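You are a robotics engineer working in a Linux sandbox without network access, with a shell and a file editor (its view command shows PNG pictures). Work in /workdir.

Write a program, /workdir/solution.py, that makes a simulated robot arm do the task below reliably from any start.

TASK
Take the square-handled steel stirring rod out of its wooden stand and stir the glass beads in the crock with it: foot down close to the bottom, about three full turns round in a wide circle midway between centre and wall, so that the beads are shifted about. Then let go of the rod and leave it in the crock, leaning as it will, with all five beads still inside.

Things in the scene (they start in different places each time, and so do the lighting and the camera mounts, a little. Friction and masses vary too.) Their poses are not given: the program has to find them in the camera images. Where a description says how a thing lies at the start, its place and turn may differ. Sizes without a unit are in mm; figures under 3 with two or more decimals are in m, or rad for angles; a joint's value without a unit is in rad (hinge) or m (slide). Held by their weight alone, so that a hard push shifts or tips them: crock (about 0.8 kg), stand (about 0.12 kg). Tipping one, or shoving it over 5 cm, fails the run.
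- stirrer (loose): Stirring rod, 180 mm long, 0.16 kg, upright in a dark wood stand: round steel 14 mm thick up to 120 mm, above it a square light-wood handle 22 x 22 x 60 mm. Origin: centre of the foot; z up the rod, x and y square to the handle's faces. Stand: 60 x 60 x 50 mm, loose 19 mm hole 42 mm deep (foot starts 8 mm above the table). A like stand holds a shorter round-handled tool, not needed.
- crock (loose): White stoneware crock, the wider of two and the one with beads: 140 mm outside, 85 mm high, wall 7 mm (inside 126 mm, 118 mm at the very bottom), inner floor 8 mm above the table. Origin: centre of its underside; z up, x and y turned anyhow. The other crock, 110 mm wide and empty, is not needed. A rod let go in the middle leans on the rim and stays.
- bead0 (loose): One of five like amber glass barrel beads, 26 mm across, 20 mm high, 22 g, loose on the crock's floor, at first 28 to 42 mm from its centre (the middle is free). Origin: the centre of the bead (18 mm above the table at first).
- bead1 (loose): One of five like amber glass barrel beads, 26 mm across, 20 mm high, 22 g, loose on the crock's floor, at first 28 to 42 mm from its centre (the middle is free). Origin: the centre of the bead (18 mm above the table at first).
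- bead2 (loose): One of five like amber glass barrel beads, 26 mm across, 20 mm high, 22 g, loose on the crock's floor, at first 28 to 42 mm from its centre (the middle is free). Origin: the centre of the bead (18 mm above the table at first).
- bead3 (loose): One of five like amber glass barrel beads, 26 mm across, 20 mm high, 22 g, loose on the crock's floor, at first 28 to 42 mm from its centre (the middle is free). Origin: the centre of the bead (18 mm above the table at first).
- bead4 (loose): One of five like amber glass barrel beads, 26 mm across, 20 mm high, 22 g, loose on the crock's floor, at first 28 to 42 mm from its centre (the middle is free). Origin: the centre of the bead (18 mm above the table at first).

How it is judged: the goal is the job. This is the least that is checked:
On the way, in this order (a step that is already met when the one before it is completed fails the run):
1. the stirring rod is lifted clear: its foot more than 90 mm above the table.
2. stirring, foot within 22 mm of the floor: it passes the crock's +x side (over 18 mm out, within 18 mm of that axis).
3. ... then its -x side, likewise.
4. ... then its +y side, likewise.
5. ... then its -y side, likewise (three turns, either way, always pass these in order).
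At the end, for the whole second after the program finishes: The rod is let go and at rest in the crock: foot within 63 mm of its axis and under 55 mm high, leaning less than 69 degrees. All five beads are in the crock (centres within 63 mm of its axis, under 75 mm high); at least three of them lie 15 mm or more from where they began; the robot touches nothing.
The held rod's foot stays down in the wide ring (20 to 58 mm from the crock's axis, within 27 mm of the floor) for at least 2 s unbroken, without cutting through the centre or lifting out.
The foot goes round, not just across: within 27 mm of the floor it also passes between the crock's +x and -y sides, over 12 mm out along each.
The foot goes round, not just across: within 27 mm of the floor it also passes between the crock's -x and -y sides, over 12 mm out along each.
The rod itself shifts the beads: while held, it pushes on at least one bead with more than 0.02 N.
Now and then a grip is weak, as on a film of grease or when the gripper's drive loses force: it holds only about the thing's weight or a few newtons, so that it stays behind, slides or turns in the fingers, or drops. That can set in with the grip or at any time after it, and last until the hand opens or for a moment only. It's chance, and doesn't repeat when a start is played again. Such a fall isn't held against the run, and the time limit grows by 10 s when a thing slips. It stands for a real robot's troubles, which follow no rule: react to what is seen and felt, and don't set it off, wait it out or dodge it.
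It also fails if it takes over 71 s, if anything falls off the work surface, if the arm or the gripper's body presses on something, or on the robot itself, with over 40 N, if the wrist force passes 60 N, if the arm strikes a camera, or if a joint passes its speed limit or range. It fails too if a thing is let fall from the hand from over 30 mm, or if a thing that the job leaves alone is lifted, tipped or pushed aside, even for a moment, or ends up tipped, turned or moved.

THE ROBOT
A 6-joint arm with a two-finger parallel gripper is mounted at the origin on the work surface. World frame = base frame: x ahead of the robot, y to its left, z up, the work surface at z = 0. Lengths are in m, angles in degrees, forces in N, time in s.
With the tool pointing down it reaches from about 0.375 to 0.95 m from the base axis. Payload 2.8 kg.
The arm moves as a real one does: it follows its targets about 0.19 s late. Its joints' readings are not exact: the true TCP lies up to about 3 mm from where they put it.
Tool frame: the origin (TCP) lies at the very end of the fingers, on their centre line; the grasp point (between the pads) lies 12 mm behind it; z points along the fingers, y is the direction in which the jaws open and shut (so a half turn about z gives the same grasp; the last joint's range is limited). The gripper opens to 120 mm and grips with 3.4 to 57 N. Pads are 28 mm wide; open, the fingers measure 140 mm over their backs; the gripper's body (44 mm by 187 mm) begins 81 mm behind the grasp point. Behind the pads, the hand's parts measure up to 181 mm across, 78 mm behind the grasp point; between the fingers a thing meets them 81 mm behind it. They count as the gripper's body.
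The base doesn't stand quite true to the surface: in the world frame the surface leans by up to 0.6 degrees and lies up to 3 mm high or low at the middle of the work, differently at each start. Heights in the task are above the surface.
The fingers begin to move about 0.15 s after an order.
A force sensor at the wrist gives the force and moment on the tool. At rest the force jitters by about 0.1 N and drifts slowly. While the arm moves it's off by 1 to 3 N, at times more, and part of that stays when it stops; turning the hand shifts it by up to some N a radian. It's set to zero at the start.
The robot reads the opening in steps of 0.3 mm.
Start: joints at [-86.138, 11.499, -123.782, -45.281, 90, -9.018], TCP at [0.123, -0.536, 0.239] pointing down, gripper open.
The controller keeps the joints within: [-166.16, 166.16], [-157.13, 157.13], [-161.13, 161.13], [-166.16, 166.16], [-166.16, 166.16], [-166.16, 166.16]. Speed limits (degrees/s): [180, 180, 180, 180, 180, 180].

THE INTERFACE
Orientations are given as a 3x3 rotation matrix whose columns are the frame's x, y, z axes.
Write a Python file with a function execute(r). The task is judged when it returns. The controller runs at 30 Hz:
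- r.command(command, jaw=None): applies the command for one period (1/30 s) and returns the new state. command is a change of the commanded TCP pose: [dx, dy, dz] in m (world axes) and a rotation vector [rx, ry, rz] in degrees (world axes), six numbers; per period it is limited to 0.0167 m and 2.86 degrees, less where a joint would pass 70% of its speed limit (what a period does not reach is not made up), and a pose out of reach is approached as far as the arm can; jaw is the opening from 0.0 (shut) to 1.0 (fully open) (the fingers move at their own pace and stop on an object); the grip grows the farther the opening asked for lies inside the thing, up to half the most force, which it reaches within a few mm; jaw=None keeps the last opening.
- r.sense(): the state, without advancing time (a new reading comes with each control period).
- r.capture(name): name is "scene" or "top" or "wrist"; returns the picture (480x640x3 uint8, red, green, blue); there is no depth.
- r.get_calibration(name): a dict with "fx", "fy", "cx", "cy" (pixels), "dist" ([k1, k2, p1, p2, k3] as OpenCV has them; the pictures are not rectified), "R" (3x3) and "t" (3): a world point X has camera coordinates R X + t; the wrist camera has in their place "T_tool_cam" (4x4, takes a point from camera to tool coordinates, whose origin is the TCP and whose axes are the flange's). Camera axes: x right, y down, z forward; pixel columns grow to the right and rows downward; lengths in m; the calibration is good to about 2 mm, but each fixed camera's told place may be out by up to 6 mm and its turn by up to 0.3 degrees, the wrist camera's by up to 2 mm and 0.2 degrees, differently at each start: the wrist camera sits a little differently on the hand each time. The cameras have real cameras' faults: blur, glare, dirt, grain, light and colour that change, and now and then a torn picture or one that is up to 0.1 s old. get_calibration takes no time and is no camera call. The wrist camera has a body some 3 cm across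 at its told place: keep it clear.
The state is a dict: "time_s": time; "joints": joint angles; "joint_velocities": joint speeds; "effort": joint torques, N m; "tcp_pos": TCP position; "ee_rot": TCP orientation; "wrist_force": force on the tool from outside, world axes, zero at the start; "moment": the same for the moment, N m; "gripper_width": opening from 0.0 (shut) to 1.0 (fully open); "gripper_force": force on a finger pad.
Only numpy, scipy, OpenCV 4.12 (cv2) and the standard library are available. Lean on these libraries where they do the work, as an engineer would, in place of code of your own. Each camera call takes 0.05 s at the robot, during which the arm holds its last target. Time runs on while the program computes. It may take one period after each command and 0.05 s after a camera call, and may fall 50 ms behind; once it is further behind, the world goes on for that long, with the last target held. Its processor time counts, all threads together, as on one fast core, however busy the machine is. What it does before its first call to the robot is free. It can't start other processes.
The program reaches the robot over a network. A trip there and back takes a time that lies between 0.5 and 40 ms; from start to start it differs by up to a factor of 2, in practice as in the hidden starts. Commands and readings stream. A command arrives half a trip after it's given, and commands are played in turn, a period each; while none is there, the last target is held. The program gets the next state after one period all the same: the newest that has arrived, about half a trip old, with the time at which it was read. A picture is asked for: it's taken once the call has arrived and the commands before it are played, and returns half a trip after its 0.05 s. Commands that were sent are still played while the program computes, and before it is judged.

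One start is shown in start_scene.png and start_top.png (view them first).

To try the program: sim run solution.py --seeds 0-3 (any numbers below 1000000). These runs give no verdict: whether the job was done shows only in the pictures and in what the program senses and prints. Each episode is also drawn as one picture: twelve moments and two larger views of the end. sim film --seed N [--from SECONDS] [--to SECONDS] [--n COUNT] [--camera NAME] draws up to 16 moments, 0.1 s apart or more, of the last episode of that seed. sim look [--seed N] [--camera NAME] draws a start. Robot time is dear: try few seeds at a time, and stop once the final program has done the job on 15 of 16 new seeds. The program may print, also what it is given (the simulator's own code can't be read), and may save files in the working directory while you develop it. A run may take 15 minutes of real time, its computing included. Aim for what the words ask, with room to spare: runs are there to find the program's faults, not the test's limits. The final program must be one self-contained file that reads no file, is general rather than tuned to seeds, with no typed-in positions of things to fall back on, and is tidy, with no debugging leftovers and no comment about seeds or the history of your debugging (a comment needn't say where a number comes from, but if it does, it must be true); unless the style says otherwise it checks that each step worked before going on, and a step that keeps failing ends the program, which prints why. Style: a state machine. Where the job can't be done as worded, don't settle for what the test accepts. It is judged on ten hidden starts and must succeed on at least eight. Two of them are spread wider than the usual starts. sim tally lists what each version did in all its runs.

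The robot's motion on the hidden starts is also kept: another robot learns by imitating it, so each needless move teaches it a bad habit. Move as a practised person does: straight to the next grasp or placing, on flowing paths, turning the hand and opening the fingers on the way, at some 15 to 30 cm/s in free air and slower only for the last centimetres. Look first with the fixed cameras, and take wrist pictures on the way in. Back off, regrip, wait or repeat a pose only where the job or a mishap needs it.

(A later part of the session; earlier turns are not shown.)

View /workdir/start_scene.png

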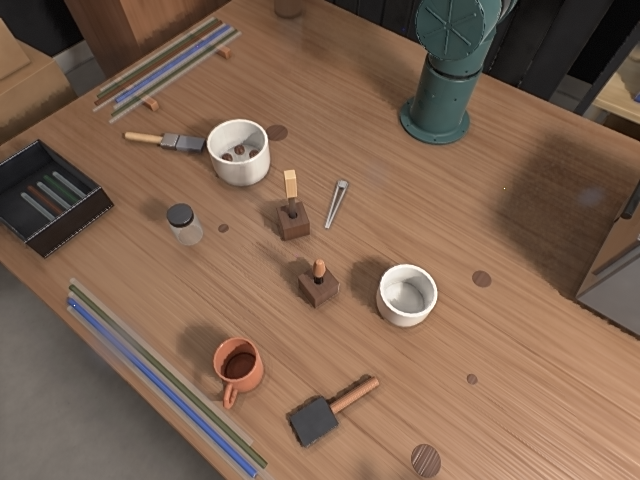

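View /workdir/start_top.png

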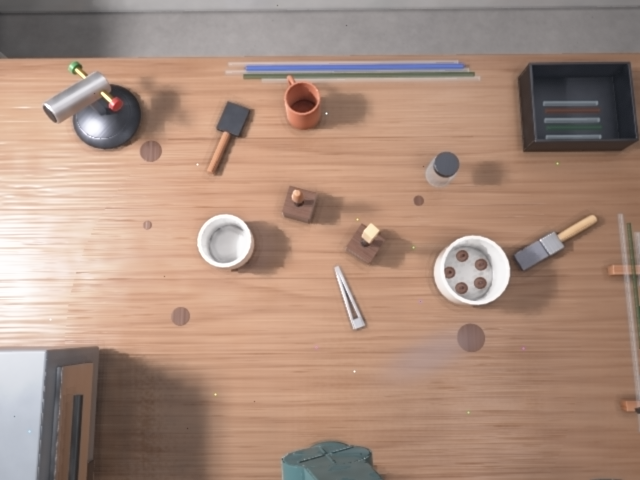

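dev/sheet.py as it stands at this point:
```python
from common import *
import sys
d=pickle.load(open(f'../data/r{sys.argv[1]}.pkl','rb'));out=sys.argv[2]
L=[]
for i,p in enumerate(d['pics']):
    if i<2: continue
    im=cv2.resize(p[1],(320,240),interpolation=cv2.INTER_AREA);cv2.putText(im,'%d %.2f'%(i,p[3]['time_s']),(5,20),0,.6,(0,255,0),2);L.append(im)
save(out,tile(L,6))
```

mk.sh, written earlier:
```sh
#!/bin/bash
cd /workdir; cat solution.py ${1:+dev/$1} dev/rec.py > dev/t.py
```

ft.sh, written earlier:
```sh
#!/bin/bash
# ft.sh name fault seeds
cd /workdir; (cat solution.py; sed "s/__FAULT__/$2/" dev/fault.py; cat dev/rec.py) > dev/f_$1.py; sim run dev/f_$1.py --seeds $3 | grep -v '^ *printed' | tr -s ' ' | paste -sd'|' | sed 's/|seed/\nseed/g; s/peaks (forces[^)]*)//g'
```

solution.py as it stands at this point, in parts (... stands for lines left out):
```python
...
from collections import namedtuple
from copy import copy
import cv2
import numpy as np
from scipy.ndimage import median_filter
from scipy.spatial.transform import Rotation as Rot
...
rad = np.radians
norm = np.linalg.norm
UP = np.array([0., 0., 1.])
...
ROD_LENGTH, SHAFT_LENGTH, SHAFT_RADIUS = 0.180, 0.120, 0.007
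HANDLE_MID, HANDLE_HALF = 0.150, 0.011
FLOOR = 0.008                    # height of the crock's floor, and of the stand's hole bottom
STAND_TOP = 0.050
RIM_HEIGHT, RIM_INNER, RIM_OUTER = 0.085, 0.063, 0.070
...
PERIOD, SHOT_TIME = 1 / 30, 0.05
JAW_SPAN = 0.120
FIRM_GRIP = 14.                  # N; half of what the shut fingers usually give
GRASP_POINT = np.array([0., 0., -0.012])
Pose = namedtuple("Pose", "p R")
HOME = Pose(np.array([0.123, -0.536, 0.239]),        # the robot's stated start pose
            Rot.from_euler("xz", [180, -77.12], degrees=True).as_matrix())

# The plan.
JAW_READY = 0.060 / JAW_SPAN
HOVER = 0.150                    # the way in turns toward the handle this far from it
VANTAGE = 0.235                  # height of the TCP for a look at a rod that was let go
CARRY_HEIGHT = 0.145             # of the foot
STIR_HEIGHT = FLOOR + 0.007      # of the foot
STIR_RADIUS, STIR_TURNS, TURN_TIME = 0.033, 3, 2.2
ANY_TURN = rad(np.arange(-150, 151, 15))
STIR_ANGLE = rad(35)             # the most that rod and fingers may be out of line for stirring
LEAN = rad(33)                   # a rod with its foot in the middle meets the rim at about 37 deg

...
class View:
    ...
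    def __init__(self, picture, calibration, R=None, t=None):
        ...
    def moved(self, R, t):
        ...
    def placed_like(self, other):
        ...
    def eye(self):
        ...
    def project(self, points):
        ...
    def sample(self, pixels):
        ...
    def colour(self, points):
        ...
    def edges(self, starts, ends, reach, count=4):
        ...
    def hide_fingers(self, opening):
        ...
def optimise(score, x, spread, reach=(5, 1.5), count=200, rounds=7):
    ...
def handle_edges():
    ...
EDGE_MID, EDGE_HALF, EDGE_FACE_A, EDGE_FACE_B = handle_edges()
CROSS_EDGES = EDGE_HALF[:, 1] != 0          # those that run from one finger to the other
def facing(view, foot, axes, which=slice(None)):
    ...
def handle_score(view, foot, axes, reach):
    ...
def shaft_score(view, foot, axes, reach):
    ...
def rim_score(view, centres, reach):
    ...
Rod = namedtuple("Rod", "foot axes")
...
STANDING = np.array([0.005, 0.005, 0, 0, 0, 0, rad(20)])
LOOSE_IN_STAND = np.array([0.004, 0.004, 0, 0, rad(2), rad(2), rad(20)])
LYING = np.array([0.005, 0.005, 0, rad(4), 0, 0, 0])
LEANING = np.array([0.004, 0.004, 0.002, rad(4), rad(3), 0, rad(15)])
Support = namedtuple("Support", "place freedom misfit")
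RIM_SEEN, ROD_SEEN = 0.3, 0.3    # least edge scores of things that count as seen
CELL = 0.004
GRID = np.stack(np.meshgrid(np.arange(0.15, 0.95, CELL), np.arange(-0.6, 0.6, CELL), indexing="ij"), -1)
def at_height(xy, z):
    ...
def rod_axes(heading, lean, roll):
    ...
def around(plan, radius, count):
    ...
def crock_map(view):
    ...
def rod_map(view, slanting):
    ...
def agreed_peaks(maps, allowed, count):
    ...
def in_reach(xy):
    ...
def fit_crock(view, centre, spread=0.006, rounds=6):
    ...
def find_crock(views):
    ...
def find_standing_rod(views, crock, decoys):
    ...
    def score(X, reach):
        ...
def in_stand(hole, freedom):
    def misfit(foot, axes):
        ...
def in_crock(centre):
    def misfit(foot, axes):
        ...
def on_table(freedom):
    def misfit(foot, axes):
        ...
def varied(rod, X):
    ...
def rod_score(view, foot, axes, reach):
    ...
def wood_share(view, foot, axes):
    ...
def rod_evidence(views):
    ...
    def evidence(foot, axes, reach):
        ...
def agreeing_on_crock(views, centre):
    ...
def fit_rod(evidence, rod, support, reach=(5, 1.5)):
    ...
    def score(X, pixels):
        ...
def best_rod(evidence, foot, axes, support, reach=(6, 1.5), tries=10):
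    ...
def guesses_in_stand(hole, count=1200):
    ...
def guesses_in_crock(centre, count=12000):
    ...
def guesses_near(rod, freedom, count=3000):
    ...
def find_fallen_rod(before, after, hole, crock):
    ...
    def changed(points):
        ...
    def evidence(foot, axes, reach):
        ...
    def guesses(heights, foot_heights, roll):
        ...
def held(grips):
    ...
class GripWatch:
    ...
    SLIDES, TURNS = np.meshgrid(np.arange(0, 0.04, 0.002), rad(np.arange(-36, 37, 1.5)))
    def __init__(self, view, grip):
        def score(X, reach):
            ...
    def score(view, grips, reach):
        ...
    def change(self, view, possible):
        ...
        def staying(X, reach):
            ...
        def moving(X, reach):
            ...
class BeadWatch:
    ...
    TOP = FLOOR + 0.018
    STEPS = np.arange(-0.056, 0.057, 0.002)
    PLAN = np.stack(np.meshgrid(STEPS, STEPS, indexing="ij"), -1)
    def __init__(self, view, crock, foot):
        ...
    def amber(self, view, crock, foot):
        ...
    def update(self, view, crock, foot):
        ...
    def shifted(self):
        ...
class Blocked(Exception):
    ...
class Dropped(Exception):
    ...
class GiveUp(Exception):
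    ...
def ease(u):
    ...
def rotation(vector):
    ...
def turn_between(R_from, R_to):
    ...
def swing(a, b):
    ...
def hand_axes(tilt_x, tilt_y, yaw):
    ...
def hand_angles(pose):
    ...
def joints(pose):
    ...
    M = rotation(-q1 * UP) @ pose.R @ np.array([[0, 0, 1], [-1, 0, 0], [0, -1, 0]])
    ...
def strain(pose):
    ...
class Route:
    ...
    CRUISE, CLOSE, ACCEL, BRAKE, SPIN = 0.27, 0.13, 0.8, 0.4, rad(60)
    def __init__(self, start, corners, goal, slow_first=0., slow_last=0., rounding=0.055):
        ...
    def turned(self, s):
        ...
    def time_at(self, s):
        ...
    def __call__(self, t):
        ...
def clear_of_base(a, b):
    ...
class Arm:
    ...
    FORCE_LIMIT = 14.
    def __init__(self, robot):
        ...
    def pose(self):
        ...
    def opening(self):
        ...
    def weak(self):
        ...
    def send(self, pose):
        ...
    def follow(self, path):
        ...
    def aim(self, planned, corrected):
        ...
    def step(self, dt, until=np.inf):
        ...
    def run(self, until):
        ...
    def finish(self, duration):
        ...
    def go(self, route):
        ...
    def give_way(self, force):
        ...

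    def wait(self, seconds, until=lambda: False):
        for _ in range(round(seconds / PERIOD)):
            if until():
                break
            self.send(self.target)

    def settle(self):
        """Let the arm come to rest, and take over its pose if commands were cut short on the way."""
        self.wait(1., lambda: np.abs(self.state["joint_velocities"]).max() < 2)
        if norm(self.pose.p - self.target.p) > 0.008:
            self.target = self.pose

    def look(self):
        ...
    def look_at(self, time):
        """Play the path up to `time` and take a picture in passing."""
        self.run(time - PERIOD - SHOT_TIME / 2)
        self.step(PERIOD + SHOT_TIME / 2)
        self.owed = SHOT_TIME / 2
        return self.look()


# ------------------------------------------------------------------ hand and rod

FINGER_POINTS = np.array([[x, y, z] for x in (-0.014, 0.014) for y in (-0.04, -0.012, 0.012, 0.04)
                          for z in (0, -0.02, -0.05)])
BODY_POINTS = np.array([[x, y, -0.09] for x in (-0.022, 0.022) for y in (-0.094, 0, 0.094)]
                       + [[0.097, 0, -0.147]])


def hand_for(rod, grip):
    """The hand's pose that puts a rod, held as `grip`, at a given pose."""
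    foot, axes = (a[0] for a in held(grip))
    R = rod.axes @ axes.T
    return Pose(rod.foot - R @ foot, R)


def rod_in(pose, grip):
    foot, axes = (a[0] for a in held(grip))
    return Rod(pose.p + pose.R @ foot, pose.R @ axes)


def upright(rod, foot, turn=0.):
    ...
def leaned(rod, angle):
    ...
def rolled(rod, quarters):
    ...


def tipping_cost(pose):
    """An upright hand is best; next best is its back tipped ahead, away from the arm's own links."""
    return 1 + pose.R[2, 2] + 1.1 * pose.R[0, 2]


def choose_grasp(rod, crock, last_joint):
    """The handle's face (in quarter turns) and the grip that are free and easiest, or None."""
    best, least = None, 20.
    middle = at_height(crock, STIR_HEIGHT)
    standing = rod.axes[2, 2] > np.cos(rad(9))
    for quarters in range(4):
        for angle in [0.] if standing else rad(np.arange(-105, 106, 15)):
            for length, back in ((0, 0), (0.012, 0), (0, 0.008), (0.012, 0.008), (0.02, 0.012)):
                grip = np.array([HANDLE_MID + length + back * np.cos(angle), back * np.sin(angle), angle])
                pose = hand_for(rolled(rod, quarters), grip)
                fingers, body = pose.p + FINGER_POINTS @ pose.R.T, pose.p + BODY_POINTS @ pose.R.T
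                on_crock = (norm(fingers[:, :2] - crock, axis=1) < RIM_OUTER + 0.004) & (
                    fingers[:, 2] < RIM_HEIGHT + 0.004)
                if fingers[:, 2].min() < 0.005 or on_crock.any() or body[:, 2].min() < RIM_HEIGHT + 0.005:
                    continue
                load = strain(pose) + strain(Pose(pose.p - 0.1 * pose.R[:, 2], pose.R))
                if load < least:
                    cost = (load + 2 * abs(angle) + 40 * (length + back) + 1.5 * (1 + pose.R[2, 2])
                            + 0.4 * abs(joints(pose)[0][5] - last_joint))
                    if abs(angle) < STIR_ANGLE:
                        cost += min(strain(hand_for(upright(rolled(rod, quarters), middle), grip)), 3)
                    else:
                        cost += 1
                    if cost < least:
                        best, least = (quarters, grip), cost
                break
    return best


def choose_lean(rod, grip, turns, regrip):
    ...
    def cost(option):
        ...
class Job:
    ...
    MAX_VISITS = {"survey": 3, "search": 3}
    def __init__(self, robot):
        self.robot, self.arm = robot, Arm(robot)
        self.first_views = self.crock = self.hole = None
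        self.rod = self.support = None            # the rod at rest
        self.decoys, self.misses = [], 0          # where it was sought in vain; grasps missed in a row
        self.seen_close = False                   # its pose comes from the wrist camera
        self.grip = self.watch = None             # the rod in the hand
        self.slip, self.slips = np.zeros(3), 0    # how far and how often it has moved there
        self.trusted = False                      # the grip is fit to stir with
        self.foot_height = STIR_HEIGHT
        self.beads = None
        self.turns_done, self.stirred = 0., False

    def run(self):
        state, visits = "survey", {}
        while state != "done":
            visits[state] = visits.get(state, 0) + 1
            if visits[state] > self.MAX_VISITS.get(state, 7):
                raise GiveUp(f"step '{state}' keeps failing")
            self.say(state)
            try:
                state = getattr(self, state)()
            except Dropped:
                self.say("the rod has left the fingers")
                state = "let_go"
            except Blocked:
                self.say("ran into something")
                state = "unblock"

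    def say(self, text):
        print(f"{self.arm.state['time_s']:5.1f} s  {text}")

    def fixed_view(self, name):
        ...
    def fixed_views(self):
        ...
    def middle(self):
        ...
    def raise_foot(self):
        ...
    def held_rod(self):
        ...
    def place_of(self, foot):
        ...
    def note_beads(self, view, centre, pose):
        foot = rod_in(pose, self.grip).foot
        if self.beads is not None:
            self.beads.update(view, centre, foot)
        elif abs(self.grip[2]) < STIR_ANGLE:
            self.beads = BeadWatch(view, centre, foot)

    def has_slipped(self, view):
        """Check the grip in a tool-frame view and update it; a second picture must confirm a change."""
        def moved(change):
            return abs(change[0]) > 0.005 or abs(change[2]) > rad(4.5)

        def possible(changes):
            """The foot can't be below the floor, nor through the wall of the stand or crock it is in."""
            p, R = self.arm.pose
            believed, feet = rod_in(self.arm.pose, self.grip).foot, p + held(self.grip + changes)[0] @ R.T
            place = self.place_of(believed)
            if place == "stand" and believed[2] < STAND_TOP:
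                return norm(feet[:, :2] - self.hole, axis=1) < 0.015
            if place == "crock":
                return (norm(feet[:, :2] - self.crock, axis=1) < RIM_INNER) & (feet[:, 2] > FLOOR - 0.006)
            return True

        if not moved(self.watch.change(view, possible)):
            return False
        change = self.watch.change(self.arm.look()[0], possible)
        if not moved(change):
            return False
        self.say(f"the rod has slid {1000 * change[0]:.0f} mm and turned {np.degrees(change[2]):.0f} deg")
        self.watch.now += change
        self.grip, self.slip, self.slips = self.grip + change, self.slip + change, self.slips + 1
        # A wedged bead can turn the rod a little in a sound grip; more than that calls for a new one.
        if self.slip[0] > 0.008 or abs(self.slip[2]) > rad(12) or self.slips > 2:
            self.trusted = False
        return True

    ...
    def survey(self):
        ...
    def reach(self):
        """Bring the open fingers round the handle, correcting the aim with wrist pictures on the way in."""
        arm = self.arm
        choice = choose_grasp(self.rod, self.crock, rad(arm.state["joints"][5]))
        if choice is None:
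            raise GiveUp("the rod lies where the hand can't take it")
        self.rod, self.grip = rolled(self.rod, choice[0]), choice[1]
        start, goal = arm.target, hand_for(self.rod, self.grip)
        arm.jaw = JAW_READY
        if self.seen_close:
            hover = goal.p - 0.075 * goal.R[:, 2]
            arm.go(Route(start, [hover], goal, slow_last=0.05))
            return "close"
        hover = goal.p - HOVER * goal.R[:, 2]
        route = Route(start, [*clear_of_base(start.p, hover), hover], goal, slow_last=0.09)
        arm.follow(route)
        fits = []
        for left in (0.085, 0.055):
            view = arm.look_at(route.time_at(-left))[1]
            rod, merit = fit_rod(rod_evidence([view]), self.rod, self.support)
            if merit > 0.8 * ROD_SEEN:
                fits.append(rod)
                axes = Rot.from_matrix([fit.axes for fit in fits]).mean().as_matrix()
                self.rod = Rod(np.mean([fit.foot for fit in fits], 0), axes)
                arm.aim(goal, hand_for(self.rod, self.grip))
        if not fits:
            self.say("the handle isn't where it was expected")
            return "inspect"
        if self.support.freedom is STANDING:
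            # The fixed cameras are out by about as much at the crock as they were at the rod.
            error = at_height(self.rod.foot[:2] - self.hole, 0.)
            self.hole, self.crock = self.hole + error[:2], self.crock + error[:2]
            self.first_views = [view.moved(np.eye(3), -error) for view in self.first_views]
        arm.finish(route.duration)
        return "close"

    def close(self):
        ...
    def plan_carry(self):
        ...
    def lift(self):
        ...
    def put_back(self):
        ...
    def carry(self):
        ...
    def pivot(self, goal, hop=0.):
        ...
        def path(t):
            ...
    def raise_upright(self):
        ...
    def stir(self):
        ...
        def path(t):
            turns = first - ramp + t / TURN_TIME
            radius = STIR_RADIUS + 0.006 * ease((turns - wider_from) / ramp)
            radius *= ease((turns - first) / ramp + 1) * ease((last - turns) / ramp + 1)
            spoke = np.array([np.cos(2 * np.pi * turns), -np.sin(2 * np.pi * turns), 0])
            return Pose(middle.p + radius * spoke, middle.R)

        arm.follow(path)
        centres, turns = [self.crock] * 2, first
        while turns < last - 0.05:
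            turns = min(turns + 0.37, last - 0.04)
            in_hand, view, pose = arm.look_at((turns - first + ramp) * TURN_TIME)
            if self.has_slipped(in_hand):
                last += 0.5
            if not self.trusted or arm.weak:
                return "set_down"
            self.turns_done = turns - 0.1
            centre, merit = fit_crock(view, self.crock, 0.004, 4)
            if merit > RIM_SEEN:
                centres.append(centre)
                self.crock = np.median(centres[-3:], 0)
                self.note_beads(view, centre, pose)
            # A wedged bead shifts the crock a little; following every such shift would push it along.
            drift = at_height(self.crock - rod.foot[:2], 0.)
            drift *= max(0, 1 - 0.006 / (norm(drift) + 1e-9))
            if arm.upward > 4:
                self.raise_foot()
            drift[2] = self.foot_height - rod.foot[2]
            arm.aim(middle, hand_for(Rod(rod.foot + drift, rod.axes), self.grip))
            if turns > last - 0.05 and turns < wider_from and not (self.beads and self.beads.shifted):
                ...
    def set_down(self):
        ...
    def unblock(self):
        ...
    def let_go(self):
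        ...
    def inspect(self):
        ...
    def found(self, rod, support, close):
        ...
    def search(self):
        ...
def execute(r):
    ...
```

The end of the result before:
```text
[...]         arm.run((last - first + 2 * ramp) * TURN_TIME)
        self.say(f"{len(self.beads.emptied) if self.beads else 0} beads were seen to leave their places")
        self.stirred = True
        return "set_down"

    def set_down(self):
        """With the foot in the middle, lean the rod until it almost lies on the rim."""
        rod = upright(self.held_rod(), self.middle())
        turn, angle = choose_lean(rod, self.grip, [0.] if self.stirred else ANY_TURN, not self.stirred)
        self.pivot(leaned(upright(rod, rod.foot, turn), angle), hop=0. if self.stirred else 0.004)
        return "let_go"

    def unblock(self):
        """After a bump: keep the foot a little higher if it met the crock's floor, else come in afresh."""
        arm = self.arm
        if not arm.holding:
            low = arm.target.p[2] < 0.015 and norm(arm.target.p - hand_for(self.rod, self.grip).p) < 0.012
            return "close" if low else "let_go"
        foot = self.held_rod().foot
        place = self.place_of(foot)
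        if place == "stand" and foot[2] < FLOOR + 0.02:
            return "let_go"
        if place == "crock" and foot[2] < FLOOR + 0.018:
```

```bash
cd /workdir && sed -n 1200,1290p solution.py; cat dev/mk.sh dev/ft.sh; sim tally | tail -30
```

```text
        if place == "crock" and foot[2] < FLOOR + 0.018:
            self.has_slipped(arm.look()[0])
            self.raise_foot()
            return "raise_upright"
        arm.go(Route(arm.target, [], Pose(arm.target.p + max(CARRY_HEIGHT - foot[2], 0.02) * UP, arm.target.R)))
        arm.settle()
        in_hand, view, _ = arm.look()
        self.has_slipped(in_hand)
        centre, merit = fit_crock(view, self.crock, 0.015, 9)
        if merit > RIM_SEEN:
            self.crock = centre
        self.plan_carry()
        return "carry"

    def let_go(self):
        """Open, draw the fingers off the handle, and bring the hand upright above it."""
        arm = self.arm
        was_held, arm.holding, arm.jaw = arm.holding, False, JAW_READY
        self.rod = rod_in(arm.pose, self.grip) if was_held else self.rod
        place = self.place_of(self.rod.foot)
        if was_held and place == "table":
            return "search"
        arm.wait(0.8, lambda: arm.opening > 0.04)
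        start = arm.target
        spot = self.crock + 0.12 * self.rod.axes[:2, 2] if place == "crock" else start.p[:2]
        above = Pose(at_height(spot, max(VANTAGE, start.p[2])), hand_axes(0, 0, hand_angles(start)[2]))
        clear = start.p - np.clip(VANTAGE - start.p[2], 0, 0.04) * start.R[:, 2]
        route = Route(start, [clear], above)
        arm.follow(route)
        arm.run(route.time_at(0.05))
        arm.jaw = JAW_READY if self.stirred else 1.      # wide open, the fingers hide least
        arm.finish(route.duration)
        return "inspect" if self.misses < 2 else "search"

    def inspect(self):
        """See from close by how the rod has come to rest."""
        self.arm.settle()
        wrist, place = self.arm.look()[1], self.place_of(self.rod.foot)
        if place == "crock":
            centre, merit = fit_crock(wrist, self.crock)
            self.crock = centre if merit > RIM_SEEN else self.crock
            support, guesses = in_crock(self.crock), guesses_in_crock(self.crock)
        elif place == "stand":
            support, guesses = in_stand(self.hole, LOOSE_IN_STAND), guesses_in_stand(self.hole)
        else:
            support, guesses = self.support, guesses_near(self.rod, self.support.freedom)
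        if self.stirred:
            rod, merit = best_rod(rod_evidence([wrist]), *guesses, support)
            if merit > 1.2 * ROD_SEEN:
                return self.found(rod, support, True)
        scene = self.fixed_view("scene").placed_like(self.first_views[1])
        others = agreeing_on_crock([scene], self.crock) if place == "crock" else [scene]
        rod, _ = best_rod(rod_evidence([wrist, *others]), *guesses, support)
        rod, merit = fit_rod(rod_evidence([wrist]), rod, support._replace(freedom=0.3 * support.freedom), (3, 1.5))
        return self.found(rod, support, True) if merit > ROD_SEEN else "search"

    def found(self, rod, support, close):
        self.rod, self.support, self.seen_close = rod, support, close
        self.say(f"the rod rests {'on' if support.place == 'table' else 'in'} the {support.place}")
        return "done" if self.stirred and support.place == "crock" else "reach"

    def search(self):
        """Take the arm out of the fixed cameras' sight and look for the rod everywhere."""
        arm, self.misses = self.arm, 0
        clear = arm.target.p - max(0.26 - arm.target.p[2], 0) * arm.target.R[:, 2]
        arm.go(Route(arm.target, [clear, *clear_of_base(clear, HOME.p)], HOME, slow_first=0.03))
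        arm.settle()
        if self.watch is None:
            self.decoys.append(self.hole)
            return "survey"
        views = [new.placed_like(old) for old, new in zip(self.first_views, self.fixed_views())]
        rod = find_standing_rod(views, self.crock, self.decoys)
        if rod is not None and norm(rod.foot[:2] - self.hole) < 0.03:
            return self.found(rod, in_stand(self.hole, LOOSE_IN_STAND), False)
        rod, support = find_fallen_rod(self.first_views, views, self.hole, self.crock)
        if rod is None:
            self.say("can't see the rod anywhere")
            return "search"
        return self.found(rod, support, False)


def execute(r):
    job = Job(r)
    try:
        job.run()
        job.say("done: the beads are stirred and the rod rests in the crock")
    except GiveUp as reason:
        job.say(f"stopped: {reason}")
#!/bin/bash
cd /workdir; cat solution.py ${1:+dev/$1} dev/rec.py > dev/t.py
#!/bin/bash
# ft.sh name fault seeds
cd /workdir; (cat solution.py; sed "s/__FAULT__/$2/" dev/fault.py; cat dev/rec.py) > dev/f_$1.py; sim run dev/f_$1.py --seeds $3 | grep -v '^ *printed' | tr -s ' ' | paste -sd'|' | sed 's/|seed/\nseed/g; s/peaks (forces[^)]*)//g'
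versions 1-4: 61 runs
version 5, dev/f_a.py: 1 runs, on seeds 10; peak wrist force 4 N, highest fall 0 mm, largest shift of a thing to be left alone 3 mm
version 6, dev/f_b.py: 2 runs, on seeds 11-12; peak wrist force 5 N, highest fall 109 mm, largest shift of a thing to be left alone 6 mm
version 7, dev/f_c.py: 1 runs, on seeds 13; peak wrist force 10 N, highest fall 1 mm, largest shift of a thing to be left alone 4 mm
version 8, dev/f_d.py: 1 runs, on seeds 14; peak wrist force 3 N, highest fall 4 mm, largest shift of a thing to be left alone 4 mm
version 9, dev/f_a.py: 1 runs, on seeds 15; peak wrist force 19 N, highest fall 0 mm, largest shift of a thing to be left alone 3 mm
version 10, dev/f_b.py: 1 runs, on seeds 12; peak wrist force 7 N, highest fall 111 mm, largest shift of a thing to be left alone 5 mm
version 11, dev/f_c.py: 1 runs, on seeds 13; peak wrist force 6 N, highest fall 1 mm, largest shift of a thing to be left alone 4 mm
version 12, dev/f_d.py: 1 runs, on seeds 16; peak wrist force 4 N, highest fall 0 mm, largest shift of a thing to be left alone 4 mm
version 13, dev/f_e.py: 2 runs, on seeds 17-18; peak wrist force 4 N, highest fall 112 mm, largest shift of a thing to be left alone 7 mm
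version 14, dev/f_a.py: 1 runs, on seeds 15; peak wrist force 3 N, highest fall 0 mm, largest shift of a thing to be left alone 5 mm
version 15, dev/f_e.py: 2 runs, on seeds 17-18; peak wrist force 5 N, highest fall 118 mm, largest shift of a thing to be left alone 5 mm
version 16, dev/f_g.py: 2 runs, on seeds 19-20; peak wrist force 6 N, highest fall 46 mm, largest shift of a thing to be left alone 13 mm
The program as it stands hasn't run.
```

```bash
cd /workdir && python3 - <<'E'
s=open('solution.py').read()
s=s.replace('CARRY_HEIGHT = 0.145             # of the foot','CARRY_HEIGHT = 0.165             # of the foot; the other tool stands about 0.135 high')
s=s.replace('''                state = "unblock"

''','''                state = "unblock"
        if not self.beads_shifted():
            raise GiveUp("the rod rests in the crock, but too few beads were seen to shift")

''',1)
s=s.replace('''    def has_slipped(self, view):''','''    def beads_shifted(self):
        return self.beads is not None and self.beads.shifted

    def has_slipped(self, view):''',1)
s=s.replace('not (self.beads and self.beads.shifted):','not self.beads_shifted():')
open('solution.py','w').write(s)
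E
python3 -m pyflakes solution.py 2>&1 | head; awk 'length>120' solution.py | wc -l; cat dev/rec.py; cat dev/fault.py; bash dev/mk.sh; sim run dev/t.py --seeds 21-22
```

```text
0

import pickle as _pk, time as _tm
class _Rec:
    def __init__(s,r): s.r=r; s.log=[]; s.pics=[]; s.notes=[]
    def command(s,c,jaw=None):
        st=s.r.command(c,jaw); s.log.append((np.array(c),jaw,st)); return st
    def sense(s): return s.r.sense()
    def get_calibration(s,n): return s.r.get_calibration(n)
    def capture(s,n):
        a=s.r.sense(); im=s.r.capture(n); s.pics.append((n,im,a,s.r.sense(),len(s.log))); return im
_exec=execute
def execute(r):
    q=_Rec(r)
    try: _exec(q)
    finally:
        name='/workdir/data/r%d.pkl'%(_tm.time()*1000%1e9); print(name)
        _pk.dump(dict(log=q.log,pics=q.pics,notes=q.notes,cal={n:r.get_calibration(n) for n in('top','scene','wrist')}),open(name,'wb'))

FAULT=__FAULT__
class _Faulty:
    """Test rig: imitates a weak grip or a drop some time after the first grip."""
    def __init__(s,r): s.r=r; s.t0=None; s.over=False
    def _fake(s,st,on):
        if on: st=dict(st); st['gripper_force']=28.; st['gripper_width']=min(st['gripper_width'],22/120)
        return st
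    def command(s,c,jaw=None):
        kind,start,dur,gap=FAULT; st=s.r.sense(); t=st['time_s']
        if s.t0 is None and st['gripper_force']>10: s.t0=t
        if s.t0 is not None and jaw>0: s.over=True
        s.on=s.t0 is not None and not s.over and start<t-s.t0<start+dur
        if s.on: jaw=gap/120
        st=s.r.command(c,jaw)
        return s._fake(st,s.t0 is not None and not s.over and start<t-s.t0<start+dur+.25 and kind=='grease')
    def sense(s): return s.r.sense()
    def capture(s,n): return s.r.capture(n)
    def get_calibration(s,n): return s.r.get_calibration(n)
_exec0=execute
def execute(r): _exec0(_Faulty(r))
seed 21: ran (20.28 s, 0.38 s of it while the program computed)
  peaks (forces smoothed over 0.04 s; joint_speed as a share of its limit): {'wrist_N': 2.47, 'joint_speed': 0.33}
  printed:
      0.0 s  survey
      0.0 s  reach
      4.9 s  close
      5.3 s  lift
      5.8 s  carry
      8.2 s  stir
     16.1 s  4 beads were seen to leave their places
     16.1 s  set_down
     17.2 s  let_go
     18.5 s  inspect
     18.8 s  the rod rests in the crock
     18.8 s  done: the beads are stirred and the rod rests in the crock
    /workdir/data/r223102488.pkl
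seed 22: ran (20.15 s, 0.38 s of it while the program computed)
  peaks (forces smoothed over 0.04 s; joint_speed as a share of its limit): {'wrist_N': 2.82, 'joint_speed': 0.42}
  printed:
      0.0 s  survey
      0.0 s  reach
      4.5 s  close
      4.9 s  lift
      5.3 s  carry
      8.0 s  stir
     15.9 s  5 beads were seen to leave their places
     15.9 s  set_down
     17.0 s  let_go
     18.3 s  inspect
     18.6 s  the rod rests in the crock
     18.6 s  done: the beads are stirred and the rod rests in the crock
    /workdir/data/r223099642.pkl
seed 21 drawn, picture: /workdir/pics/film_79_21.png
seed 22 drawn, picture: /workdir/pics/film_79_22.png
2 run
```

```bash
cd /workdir && cat > dev/vel.py <<'E'
import pickle,sys,numpy as np,cv2
d=pickle.load(open(f'/workdir/data/r{sys.argv[1]}.pkl','rb'))
t=np.array([l[2]['time_s'] for l in d['log']]);p=np.array([l[2]['tcp_pos'] for l in d['log']])
k=np.r_[True,np.diff(t)>1e-6];t=t[k];p=p[k]
v=np.linalg.norm(np.diff(p,axis=0),axis=1)/np.diff(t)
im=np.full((400,1300,3),255,np.uint8)
for y in (.1,.2,.3): cv2.line(im,(0,int(390-y*1000)),(1300,int(390-y*1000)),(200,200,200))
cv2.polylines(im,[np.c_[t[1:]*65,390-v*1000].astype(np.int32)],False,(0,0,255))
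cv2.polylines(im,[np.c_[t*65,390-p[:,2]*1000].astype(np.int32)],False,(255,0,0))
cv2.imwrite('/workdir/m1.png',im)
E
python3 dev/vel.py 223102488
```

View /workdir/m1.png

View /workdir/pics/film_79_21.png

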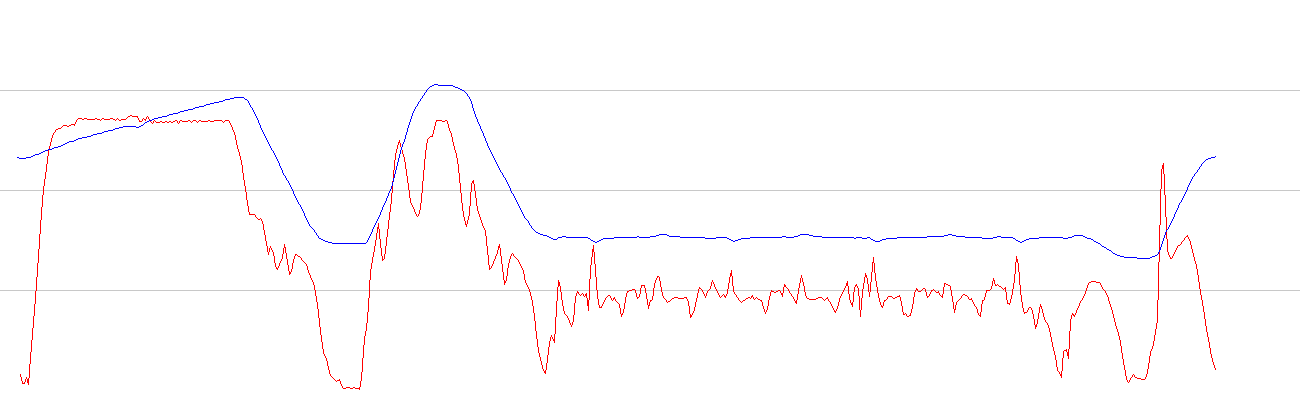

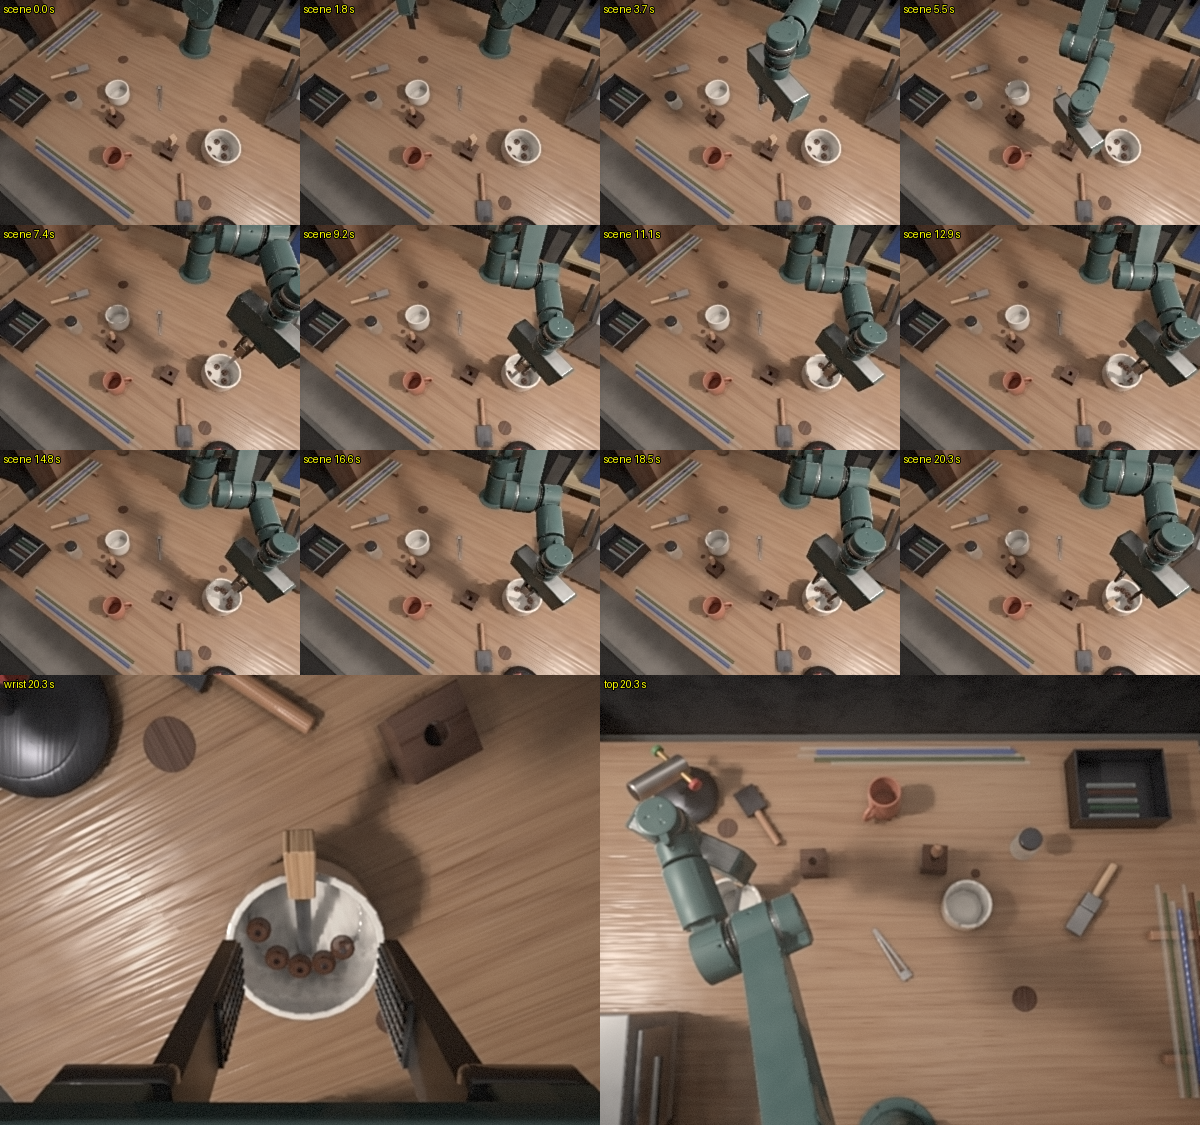

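```bash
cd /workdir && bash dev/ft.sh a "('grease',0.0,1.0,26)" 23; bash dev/ft.sh b "('grease',1.7,0.4,28)" 24;  bash dev/ft.sh c "('grease',6,0.5,28)" 25
```

```text
seed 23: ran (23.62 s, 0.62 s of it while the program computed)| : {'wrist_N': 3.22, 'joint_speed': 0.49}| 0.0 s survey| 0.0 s reach| 4.2 s close| 4.7 s lift| 5.1 s the rod has slid 23 mm and turned 1 deg| 5.1 s put_back| 5.5 s let_go| 6.4 s inspect| 6.7 s the rod rests in the stand| 6.7 s reach| 8.0 s close| 8.4 s lift| 8.8 s carry| 11.5 s stir| 19.4 s 4 beads were seen to leave their places| 19.4 s set_down| 20.5 s let_go| 21.8 s inspect| 22.1 s the rod rests in the crock| 22.1 s done: the beads are stirred and the rod rests in the crock| /workdir/data/r223237070.pkl
seed 23 drawn, picture: /workdir/pics/film_80_23.png|1 run
seed 24: ran (13.35 s, 1.57 s of it while the program computed)| : {'wrist_N': 3.48, 'joint_speed': 0.23}| 0.0 s survey| 0.0 s reach| 4.8 s close| 5.3 s lift| 5.7 s carry| 7.5 s the rod has left the fingers| 7.5 s let_go| 7.5 s search| 10.6 s the rod rests on the table| 10.6 s reach| 10.6 s stopped: the rod lies where the hand can't take it| /workdir/data/r223286800.pkl
seed 24 drawn, picture: /workdir/pics/film_81_24.png|1 run
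seed 25: ran (28.86 s, 0.77 s of it while the program computed)| : {'wrist_N': 3.74, 'joint_speed': 0.49}| 0.0 s survey| 0.0 s reach| 4.3 s close| 4.8 s lift| 5.2 s carry| 7.9 s stir| 11.1 s the rod has slid 2 mm and turned -12 deg| 11.1 s set_down| 12.7 s let_go| 14.2 s inspect| 14.5 s the rod rests in the crock| 14.5 s reach| 16.3 s close| 16.7 s raise_upright| 18.3 s stir| 24.9 s 5 beads were seen to leave their places| 24.9 s set_down| 25.9 s let_go| 27.1 s inspect| 27.4 s the rod rests in the crock| 27.4 s done: the beads are stirred and the rod rests in the crock| /workdir/data/r223452535.pkl
seed 25 drawn, picture: /workdir/pics/film_82_25.png|1 run
```

View /workdir/pics/film_81_24.png

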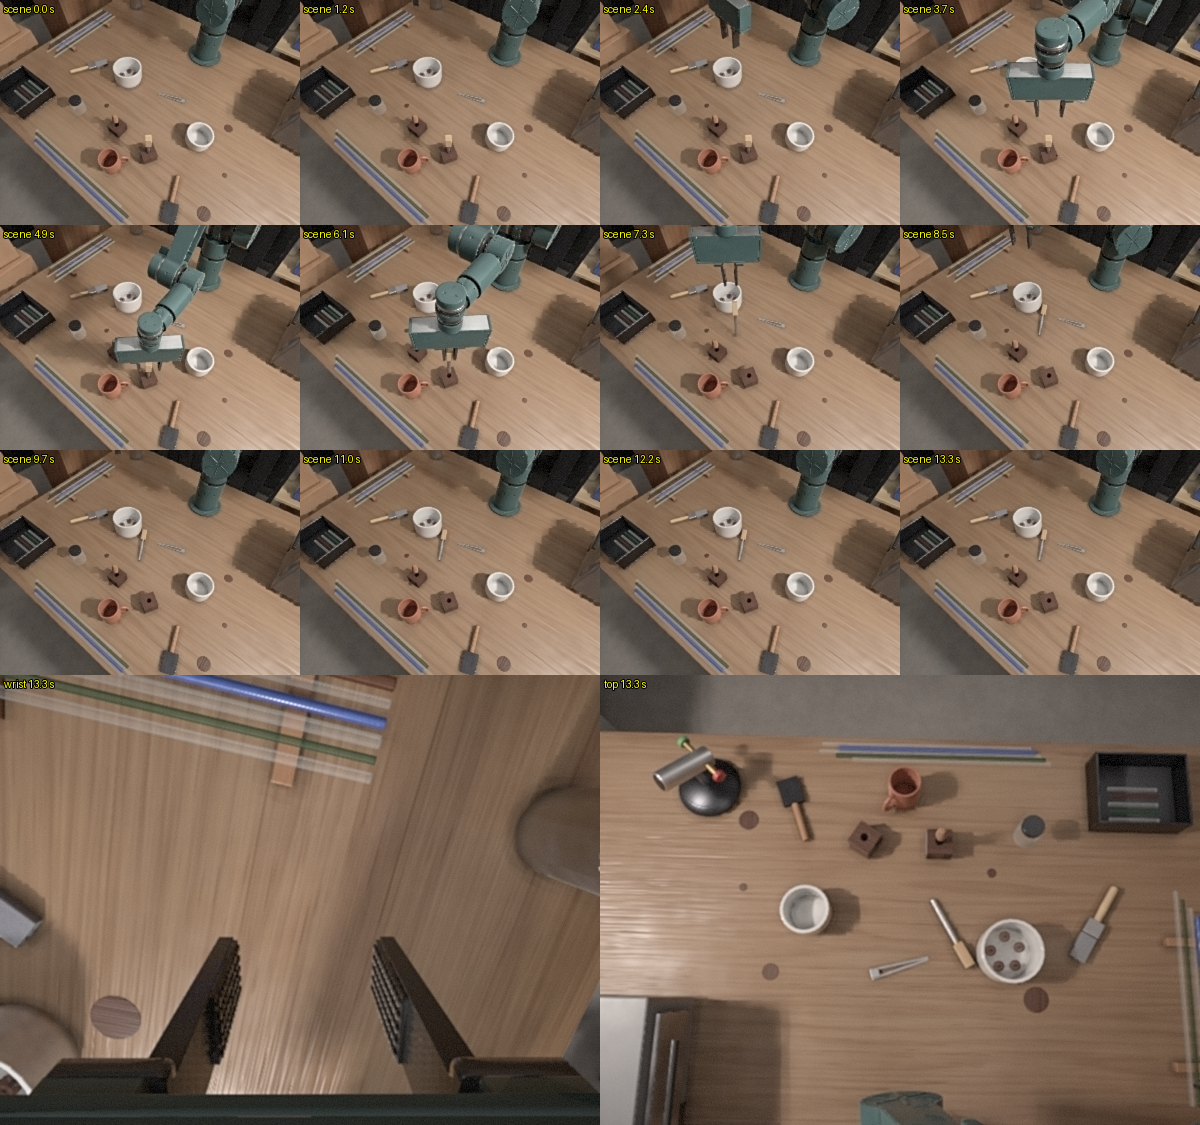

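```bash
cd /workdir && cat > dev/an20.py <<'E'
import sys,pickle,numpy as np
sys.path.insert(0,'/workdir')
import solution as S
d=pickle.load(open('/workdir/data/r223286800.pkl','rb'))
fx=[S.View(p[1],d['cal'][p[0]]) for p in d['pics'] if p[0]!='wrist']
crock,v0=S.find_crock(fx[:2]); r0=S.find_standing_rod(v0,crock,[])
v1=[n.placed_like(o) for o,n in zip(v0,fx[2:4])]
rod,sup=S.find_fallen_rod(v0,v1,r0.foot[:2],crock)
print(crock,rod,sup.place,sup.freedom)
for l in (.06,.1,.12,.138,.15,.18):
    p=rod.foot+l*rod.axes[:,2]; print(l,p.round(3),np.linalg.norm(p[:2]-crock).round(3))
print(S.choose_grasp(rod,crock,0))
E
python3 dev/an20.py
```

```text
[ 0.40373531 -0.22469265] Rod(foot=array([ 0.52718896, -0.05003949,  0.007     ]), axes=array([[-2.31452610e-02,  4.96656329e-01, -8.67638627e-01],
       [-1.32441688e-02, -8.67947286e-01, -4.96479709e-01],
       [-9.99644381e-01,  5.55111512e-17,  2.66666667e-02]])) table [0.005      0.005      0.         0.06981317 0.         0.
 0.        ]
0.06 [ 0.475 -0.08   0.009] 0.162
0.1 [ 0.44 -0.1   0.01] 0.13
0.12 [ 0.423 -0.11   0.01 ] 0.117
0.138 [ 0.407 -0.119  0.011] 0.106
0.15 [ 0.397 -0.125  0.011] 0.1
0.18 [ 0.371 -0.139  0.012] 0.091
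None
```

```bash
cd /workdir && cp solution.py dev/solution_prev.py && python3 - <<'E'
s=open('solution.py').read()
def rep(a,b):
    global s
    assert s.count(a)==1,(a,s.count(a))
    s=s.replace(a,b)
rep('''JAW_READY = 0.060 / JAW_SPAN
''','''JAW_READY = 0.060 / JAW_SPAN
JAW_TIGHT = 0.035 / JAW_SPAN     # for a rod that lies close beside the crock
''')
rep('''FINGER_POINTS = np.array([[x, y, z] for x in (-0.014, 0.014) for y in (-0.04, -0.012, 0.012, 0.04)
                          for z in (0, -0.02, -0.05)])
BODY_POINTS = np.array([[x, y, -0.09] for x in (-0.022, 0.022) for y in (-0.094, 0, 0.094)]
                       + [[0.097, 0, -0.147]])

''','''BODY_POINTS = np.array([[x, y, -0.09] for x in (-0.022, 0.022) for y in (-0.094, 0, 0.094)]
                       + [[0.097, 0, -0.147]])


def finger_points(jaw):
    back = jaw * JAW_SPAN / 2 + 0.010
    return np.array([[x, y, z] for x in (-0.014, 0.014) for y in (-back, -0.012, 0.012, back)
                     for z in (0, -0.02, -0.05)])

''')
rep('''def choose_grasp(rod, crock, last_joint):
    """The handle's face (in quarter turns) and the grip that are free and easiest, or None."""
    best, least = None, 20.
    middle = at_height(crock, STIR_HEIGHT)
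''','''def choose_grasp(rod, crock, last_joint, jaw):
    """The handle's face (in quarter turns) and the grip that are free and easiest, or None."""
    best, least = None, 20.
    middle, finger_shape = at_height(crock, STIR_HEIGHT), finger_points(jaw)
''')
rep('''            for length, back in ((0, 0), (0.012, 0), (0, 0.008), (0.012, 0.008), (0.02, 0.012)):
''','''            shifts = [(0, 0), (0.012, 0), (0, 0.008), (0.012, 0.008), (0.02, 0.012)]
            if abs(angle) > rad(70):
                shifts += [(-0.012, 0), (-0.022, 0)]
            for length, back in shifts:
''')
rep('pose.p + FINGER_POINTS @','pose.p + finger_shape @')
rep('40 * (length + back)','40 * (abs(length) + back)')
rep('''        choice = choose_grasp(self.rod, self.crock, rad(arm.state["joints"][5]))
        if choice is None:
            raise''','''        for self.jaw_open in (JAW_READY, JAW_TIGHT):
            choice = choose_grasp(self.rod, self.crock, rad(arm.state["joints"][5]), self.jaw_open)
            if choice is not None:
                break
        else:
            raise''')
rep('''        arm.jaw = JAW_READY
        if self.seen_close:''','''        arm.jaw = self.jaw_open
        if self.seen_close:''')
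rep('''            arm.jaw = JAW_READY
            arm.wait(1., lambda: arm.opening > 0.05)
''','''            arm.release(self.jaw_open)
''')
rep('''        was_held, arm.holding, arm.jaw = arm.holding, False, JAW_READY
        self.rod = rod_in(arm.pose, self.grip) if was_held else self.rod
        place = self.place_of(self.rod.foot)
        if was_held and place == "table":
            return "search"
        arm.wait(0.8, lambda: arm.opening > 0.04)
''','''        was_held, arm.holding, arm.jaw = arm.holding, False, JAW_READY
        self.rod = rod_in(arm.pose, self.grip) if was_held else self.rod
        place = self.place_of(self.rod.foot)
        if was_held and place == "table":
            return "search"
        arm.release(self.jaw_open if place == "table" else JAW_READY)
''')
rep('''    def settle(self):''','''    def release(self, jaw):
        """Open the fingers, and wait until they are clear of the handle."""
        self.jaw = jaw
        self.wait(0.8, lambda: self.opening > min(0.04, jaw * JAW_SPAN - 0.002))

    def settle(self):''')
rep('''        self.seen_close = False                   # its pose comes from the wrist camera
''','''        self.seen_close = False                   # its pose comes from the wrist camera
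        self.jaw_open = JAW_READY                 # how far there is room to open the fingers round it
''')
open('solution.py','w').write(s)
E
sed -i 's/print(S.choose_grasp(rod,crock,0))/print(S.choose_grasp(rod,crock,0,S.JAW_READY),S.choose_grasp(rod,crock,0,S.JAW_TIGHT))/' dev/an20.py; python3 dev/an20.py | tail -1; python3 -m pyflakes solution.py; bash dev/ft.sh b "('grease',1.7,0.4,28)" 24
```

```text
None None
seed 24: ran (40.62 s, 2.51 s of it while the program computed)| : {'wrist_N': 5.56, 'joint_speed': 0.65}| 0.0 s survey| 0.0 s reach| 4.9 s close| 5.3 s lift| 5.7 s carry| 7.6 s the rod has left the fingers| 7.6 s let_go| 7.6 s search| 10.6 s the rod rests on the table| 10.6 s reach| 15.7 s close| 16.2 s lift| 16.6 s carry| 18.9 s the wrist camera doesn't see the rim: going by the fixed cameras| 19.5 s set_down| 20.1 s let_go| 21.6 s inspect| 22.0 s the rod rests in the crock| 22.0 s reach| 23.9 s close| 24.4 s raise_upright| 26.1 s stir| 33.3 s too few beads seen to shift: one more, wider turn| 36.2 s 3 beads were seen to leave their places| 36.2 s set_down| 37.3 s let_go| 38.9 s inspect| 39.1 s the rod rests in the crock| 39.1 s done: the beads are stirred and the rod rests in the crock| /workdir/data/r223677120.pkl
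seed 24 drawn, picture: /workdir/pics/film_83_24.png|1 run
```

```bash
cd /workdir && sed -i 's/shifts += \[(-0.012, 0), (-0.022, 0)\]/shifts += [(-0.012, 0.008), (-0.022, 0.008)]/' solution.py && python3 dev/an20.py | tail -1; sed 's/r223286800/r223677120/' dev/an20.py > dev/an21.py; python3 dev/an21.py | tail -7; cd dev; python3 sheet.py 223677120 m1.png
```

View /workdir/m1.png

```text
None (0, array([ 0.138     , -0.008     , -1.57079633]))
0.06 [ 0.468 -0.064  0.009] 0.173
0.1 [ 0.428 -0.067  0.01 ] 0.159
0.12 [ 0.408 -0.069  0.01 ] 0.156
0.138 [ 0.39  -0.07   0.011] 0.156
0.15 [ 0.378 -0.071  0.011] 0.156
0.18 [ 0.348 -0.073  0.012] 0.162
(0, array([ 0.15      , -0.008     , -1.57079633])) (0, array([ 0.15      , -0.008     , -1.57079633]))
```

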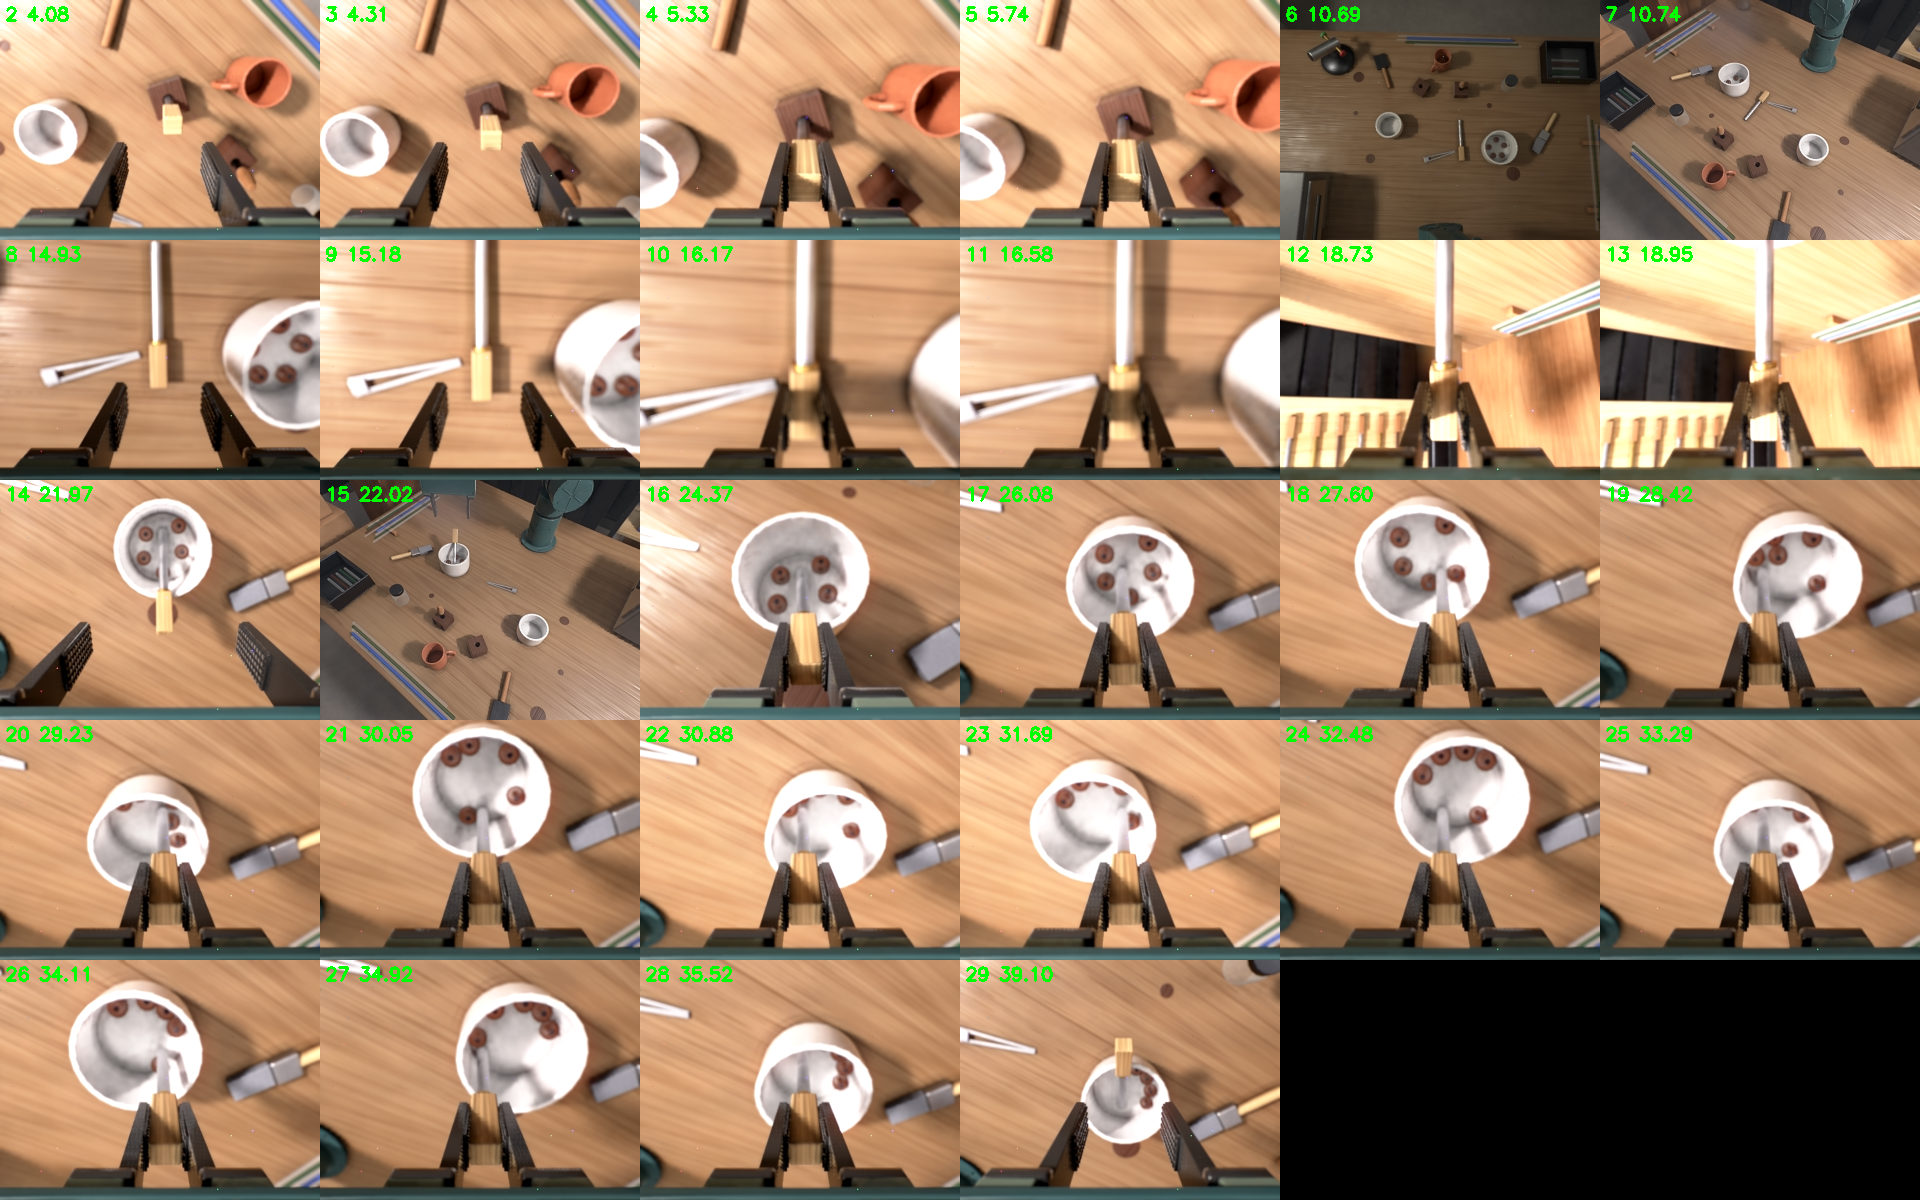

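```bash
cd /workdir && (sed 's/for self.jaw_open in (JAW_READY, JAW_TIGHT):/for self.jaw_open in ((JAW_TIGHT,) if self.support.place=="table" else (JAW_READY,)):/; s/shifts += \[(-0.012, 0.008), (-0.022, 0.008)\]/shifts = [(-0.022, 0.008)]/' solution.py; sed "s/__FAULT__/('grease',1.7,0.4,28)/" dev/fault.py; cat dev/rec.py) > dev/f_t.py; sim run dev/f_t.py --seeds 24 | tr -s ' ' | paste -sd'|'
```

```text
seed 24: ran (42.88 s, 2.33 s of it while the program computed)| peaks (forces smoothed over 0.04 s; joint_speed as a share of its limit): {'wrist_N': 9.86, 'joint_speed': 0.65}| printed:| 0.0 s survey| 0.0 s reach| 4.8 s close| 5.2 s lift| 5.6 s carry| 7.5 s the rod has left the fingers| 7.5 s let_go| 7.5 s search| 10.5 s the rod rests on the table| 10.5 s reach| 15.4 s close| 15.8 s lift| 16.2 s the rod has slid -1 mm and turned 7 deg| 16.2 s put_back| 16.6 s let_go| 18.2 s inspect| 18.5 s the rod rests on the table| 18.5 s reach| 20.3 s close| 20.6 s lift| 21.1 s carry| 23.4 s the wrist camera doesn't see the rim: going by the fixed cameras| 23.9 s set_down| 24.5 s let_go| 26.1 s inspect| 26.4 s the rod rests in the crock| 26.4 s reach| 28.3 s close| 28.8 s raise_upright| 30.6 s stir| 38.5 s 4 beads were seen to leave their places| 38.5 s set_down| 39.6 s let_go| 41.1 s inspect| 41.4 s the rod rests in the crock| 41.4 s done: the beads are stirred and the rod rests in the crock| /workdir/data/r223861759.pkl|seed 24 drawn, picture: /workdir/pics/film_84_24.png|1 run
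```

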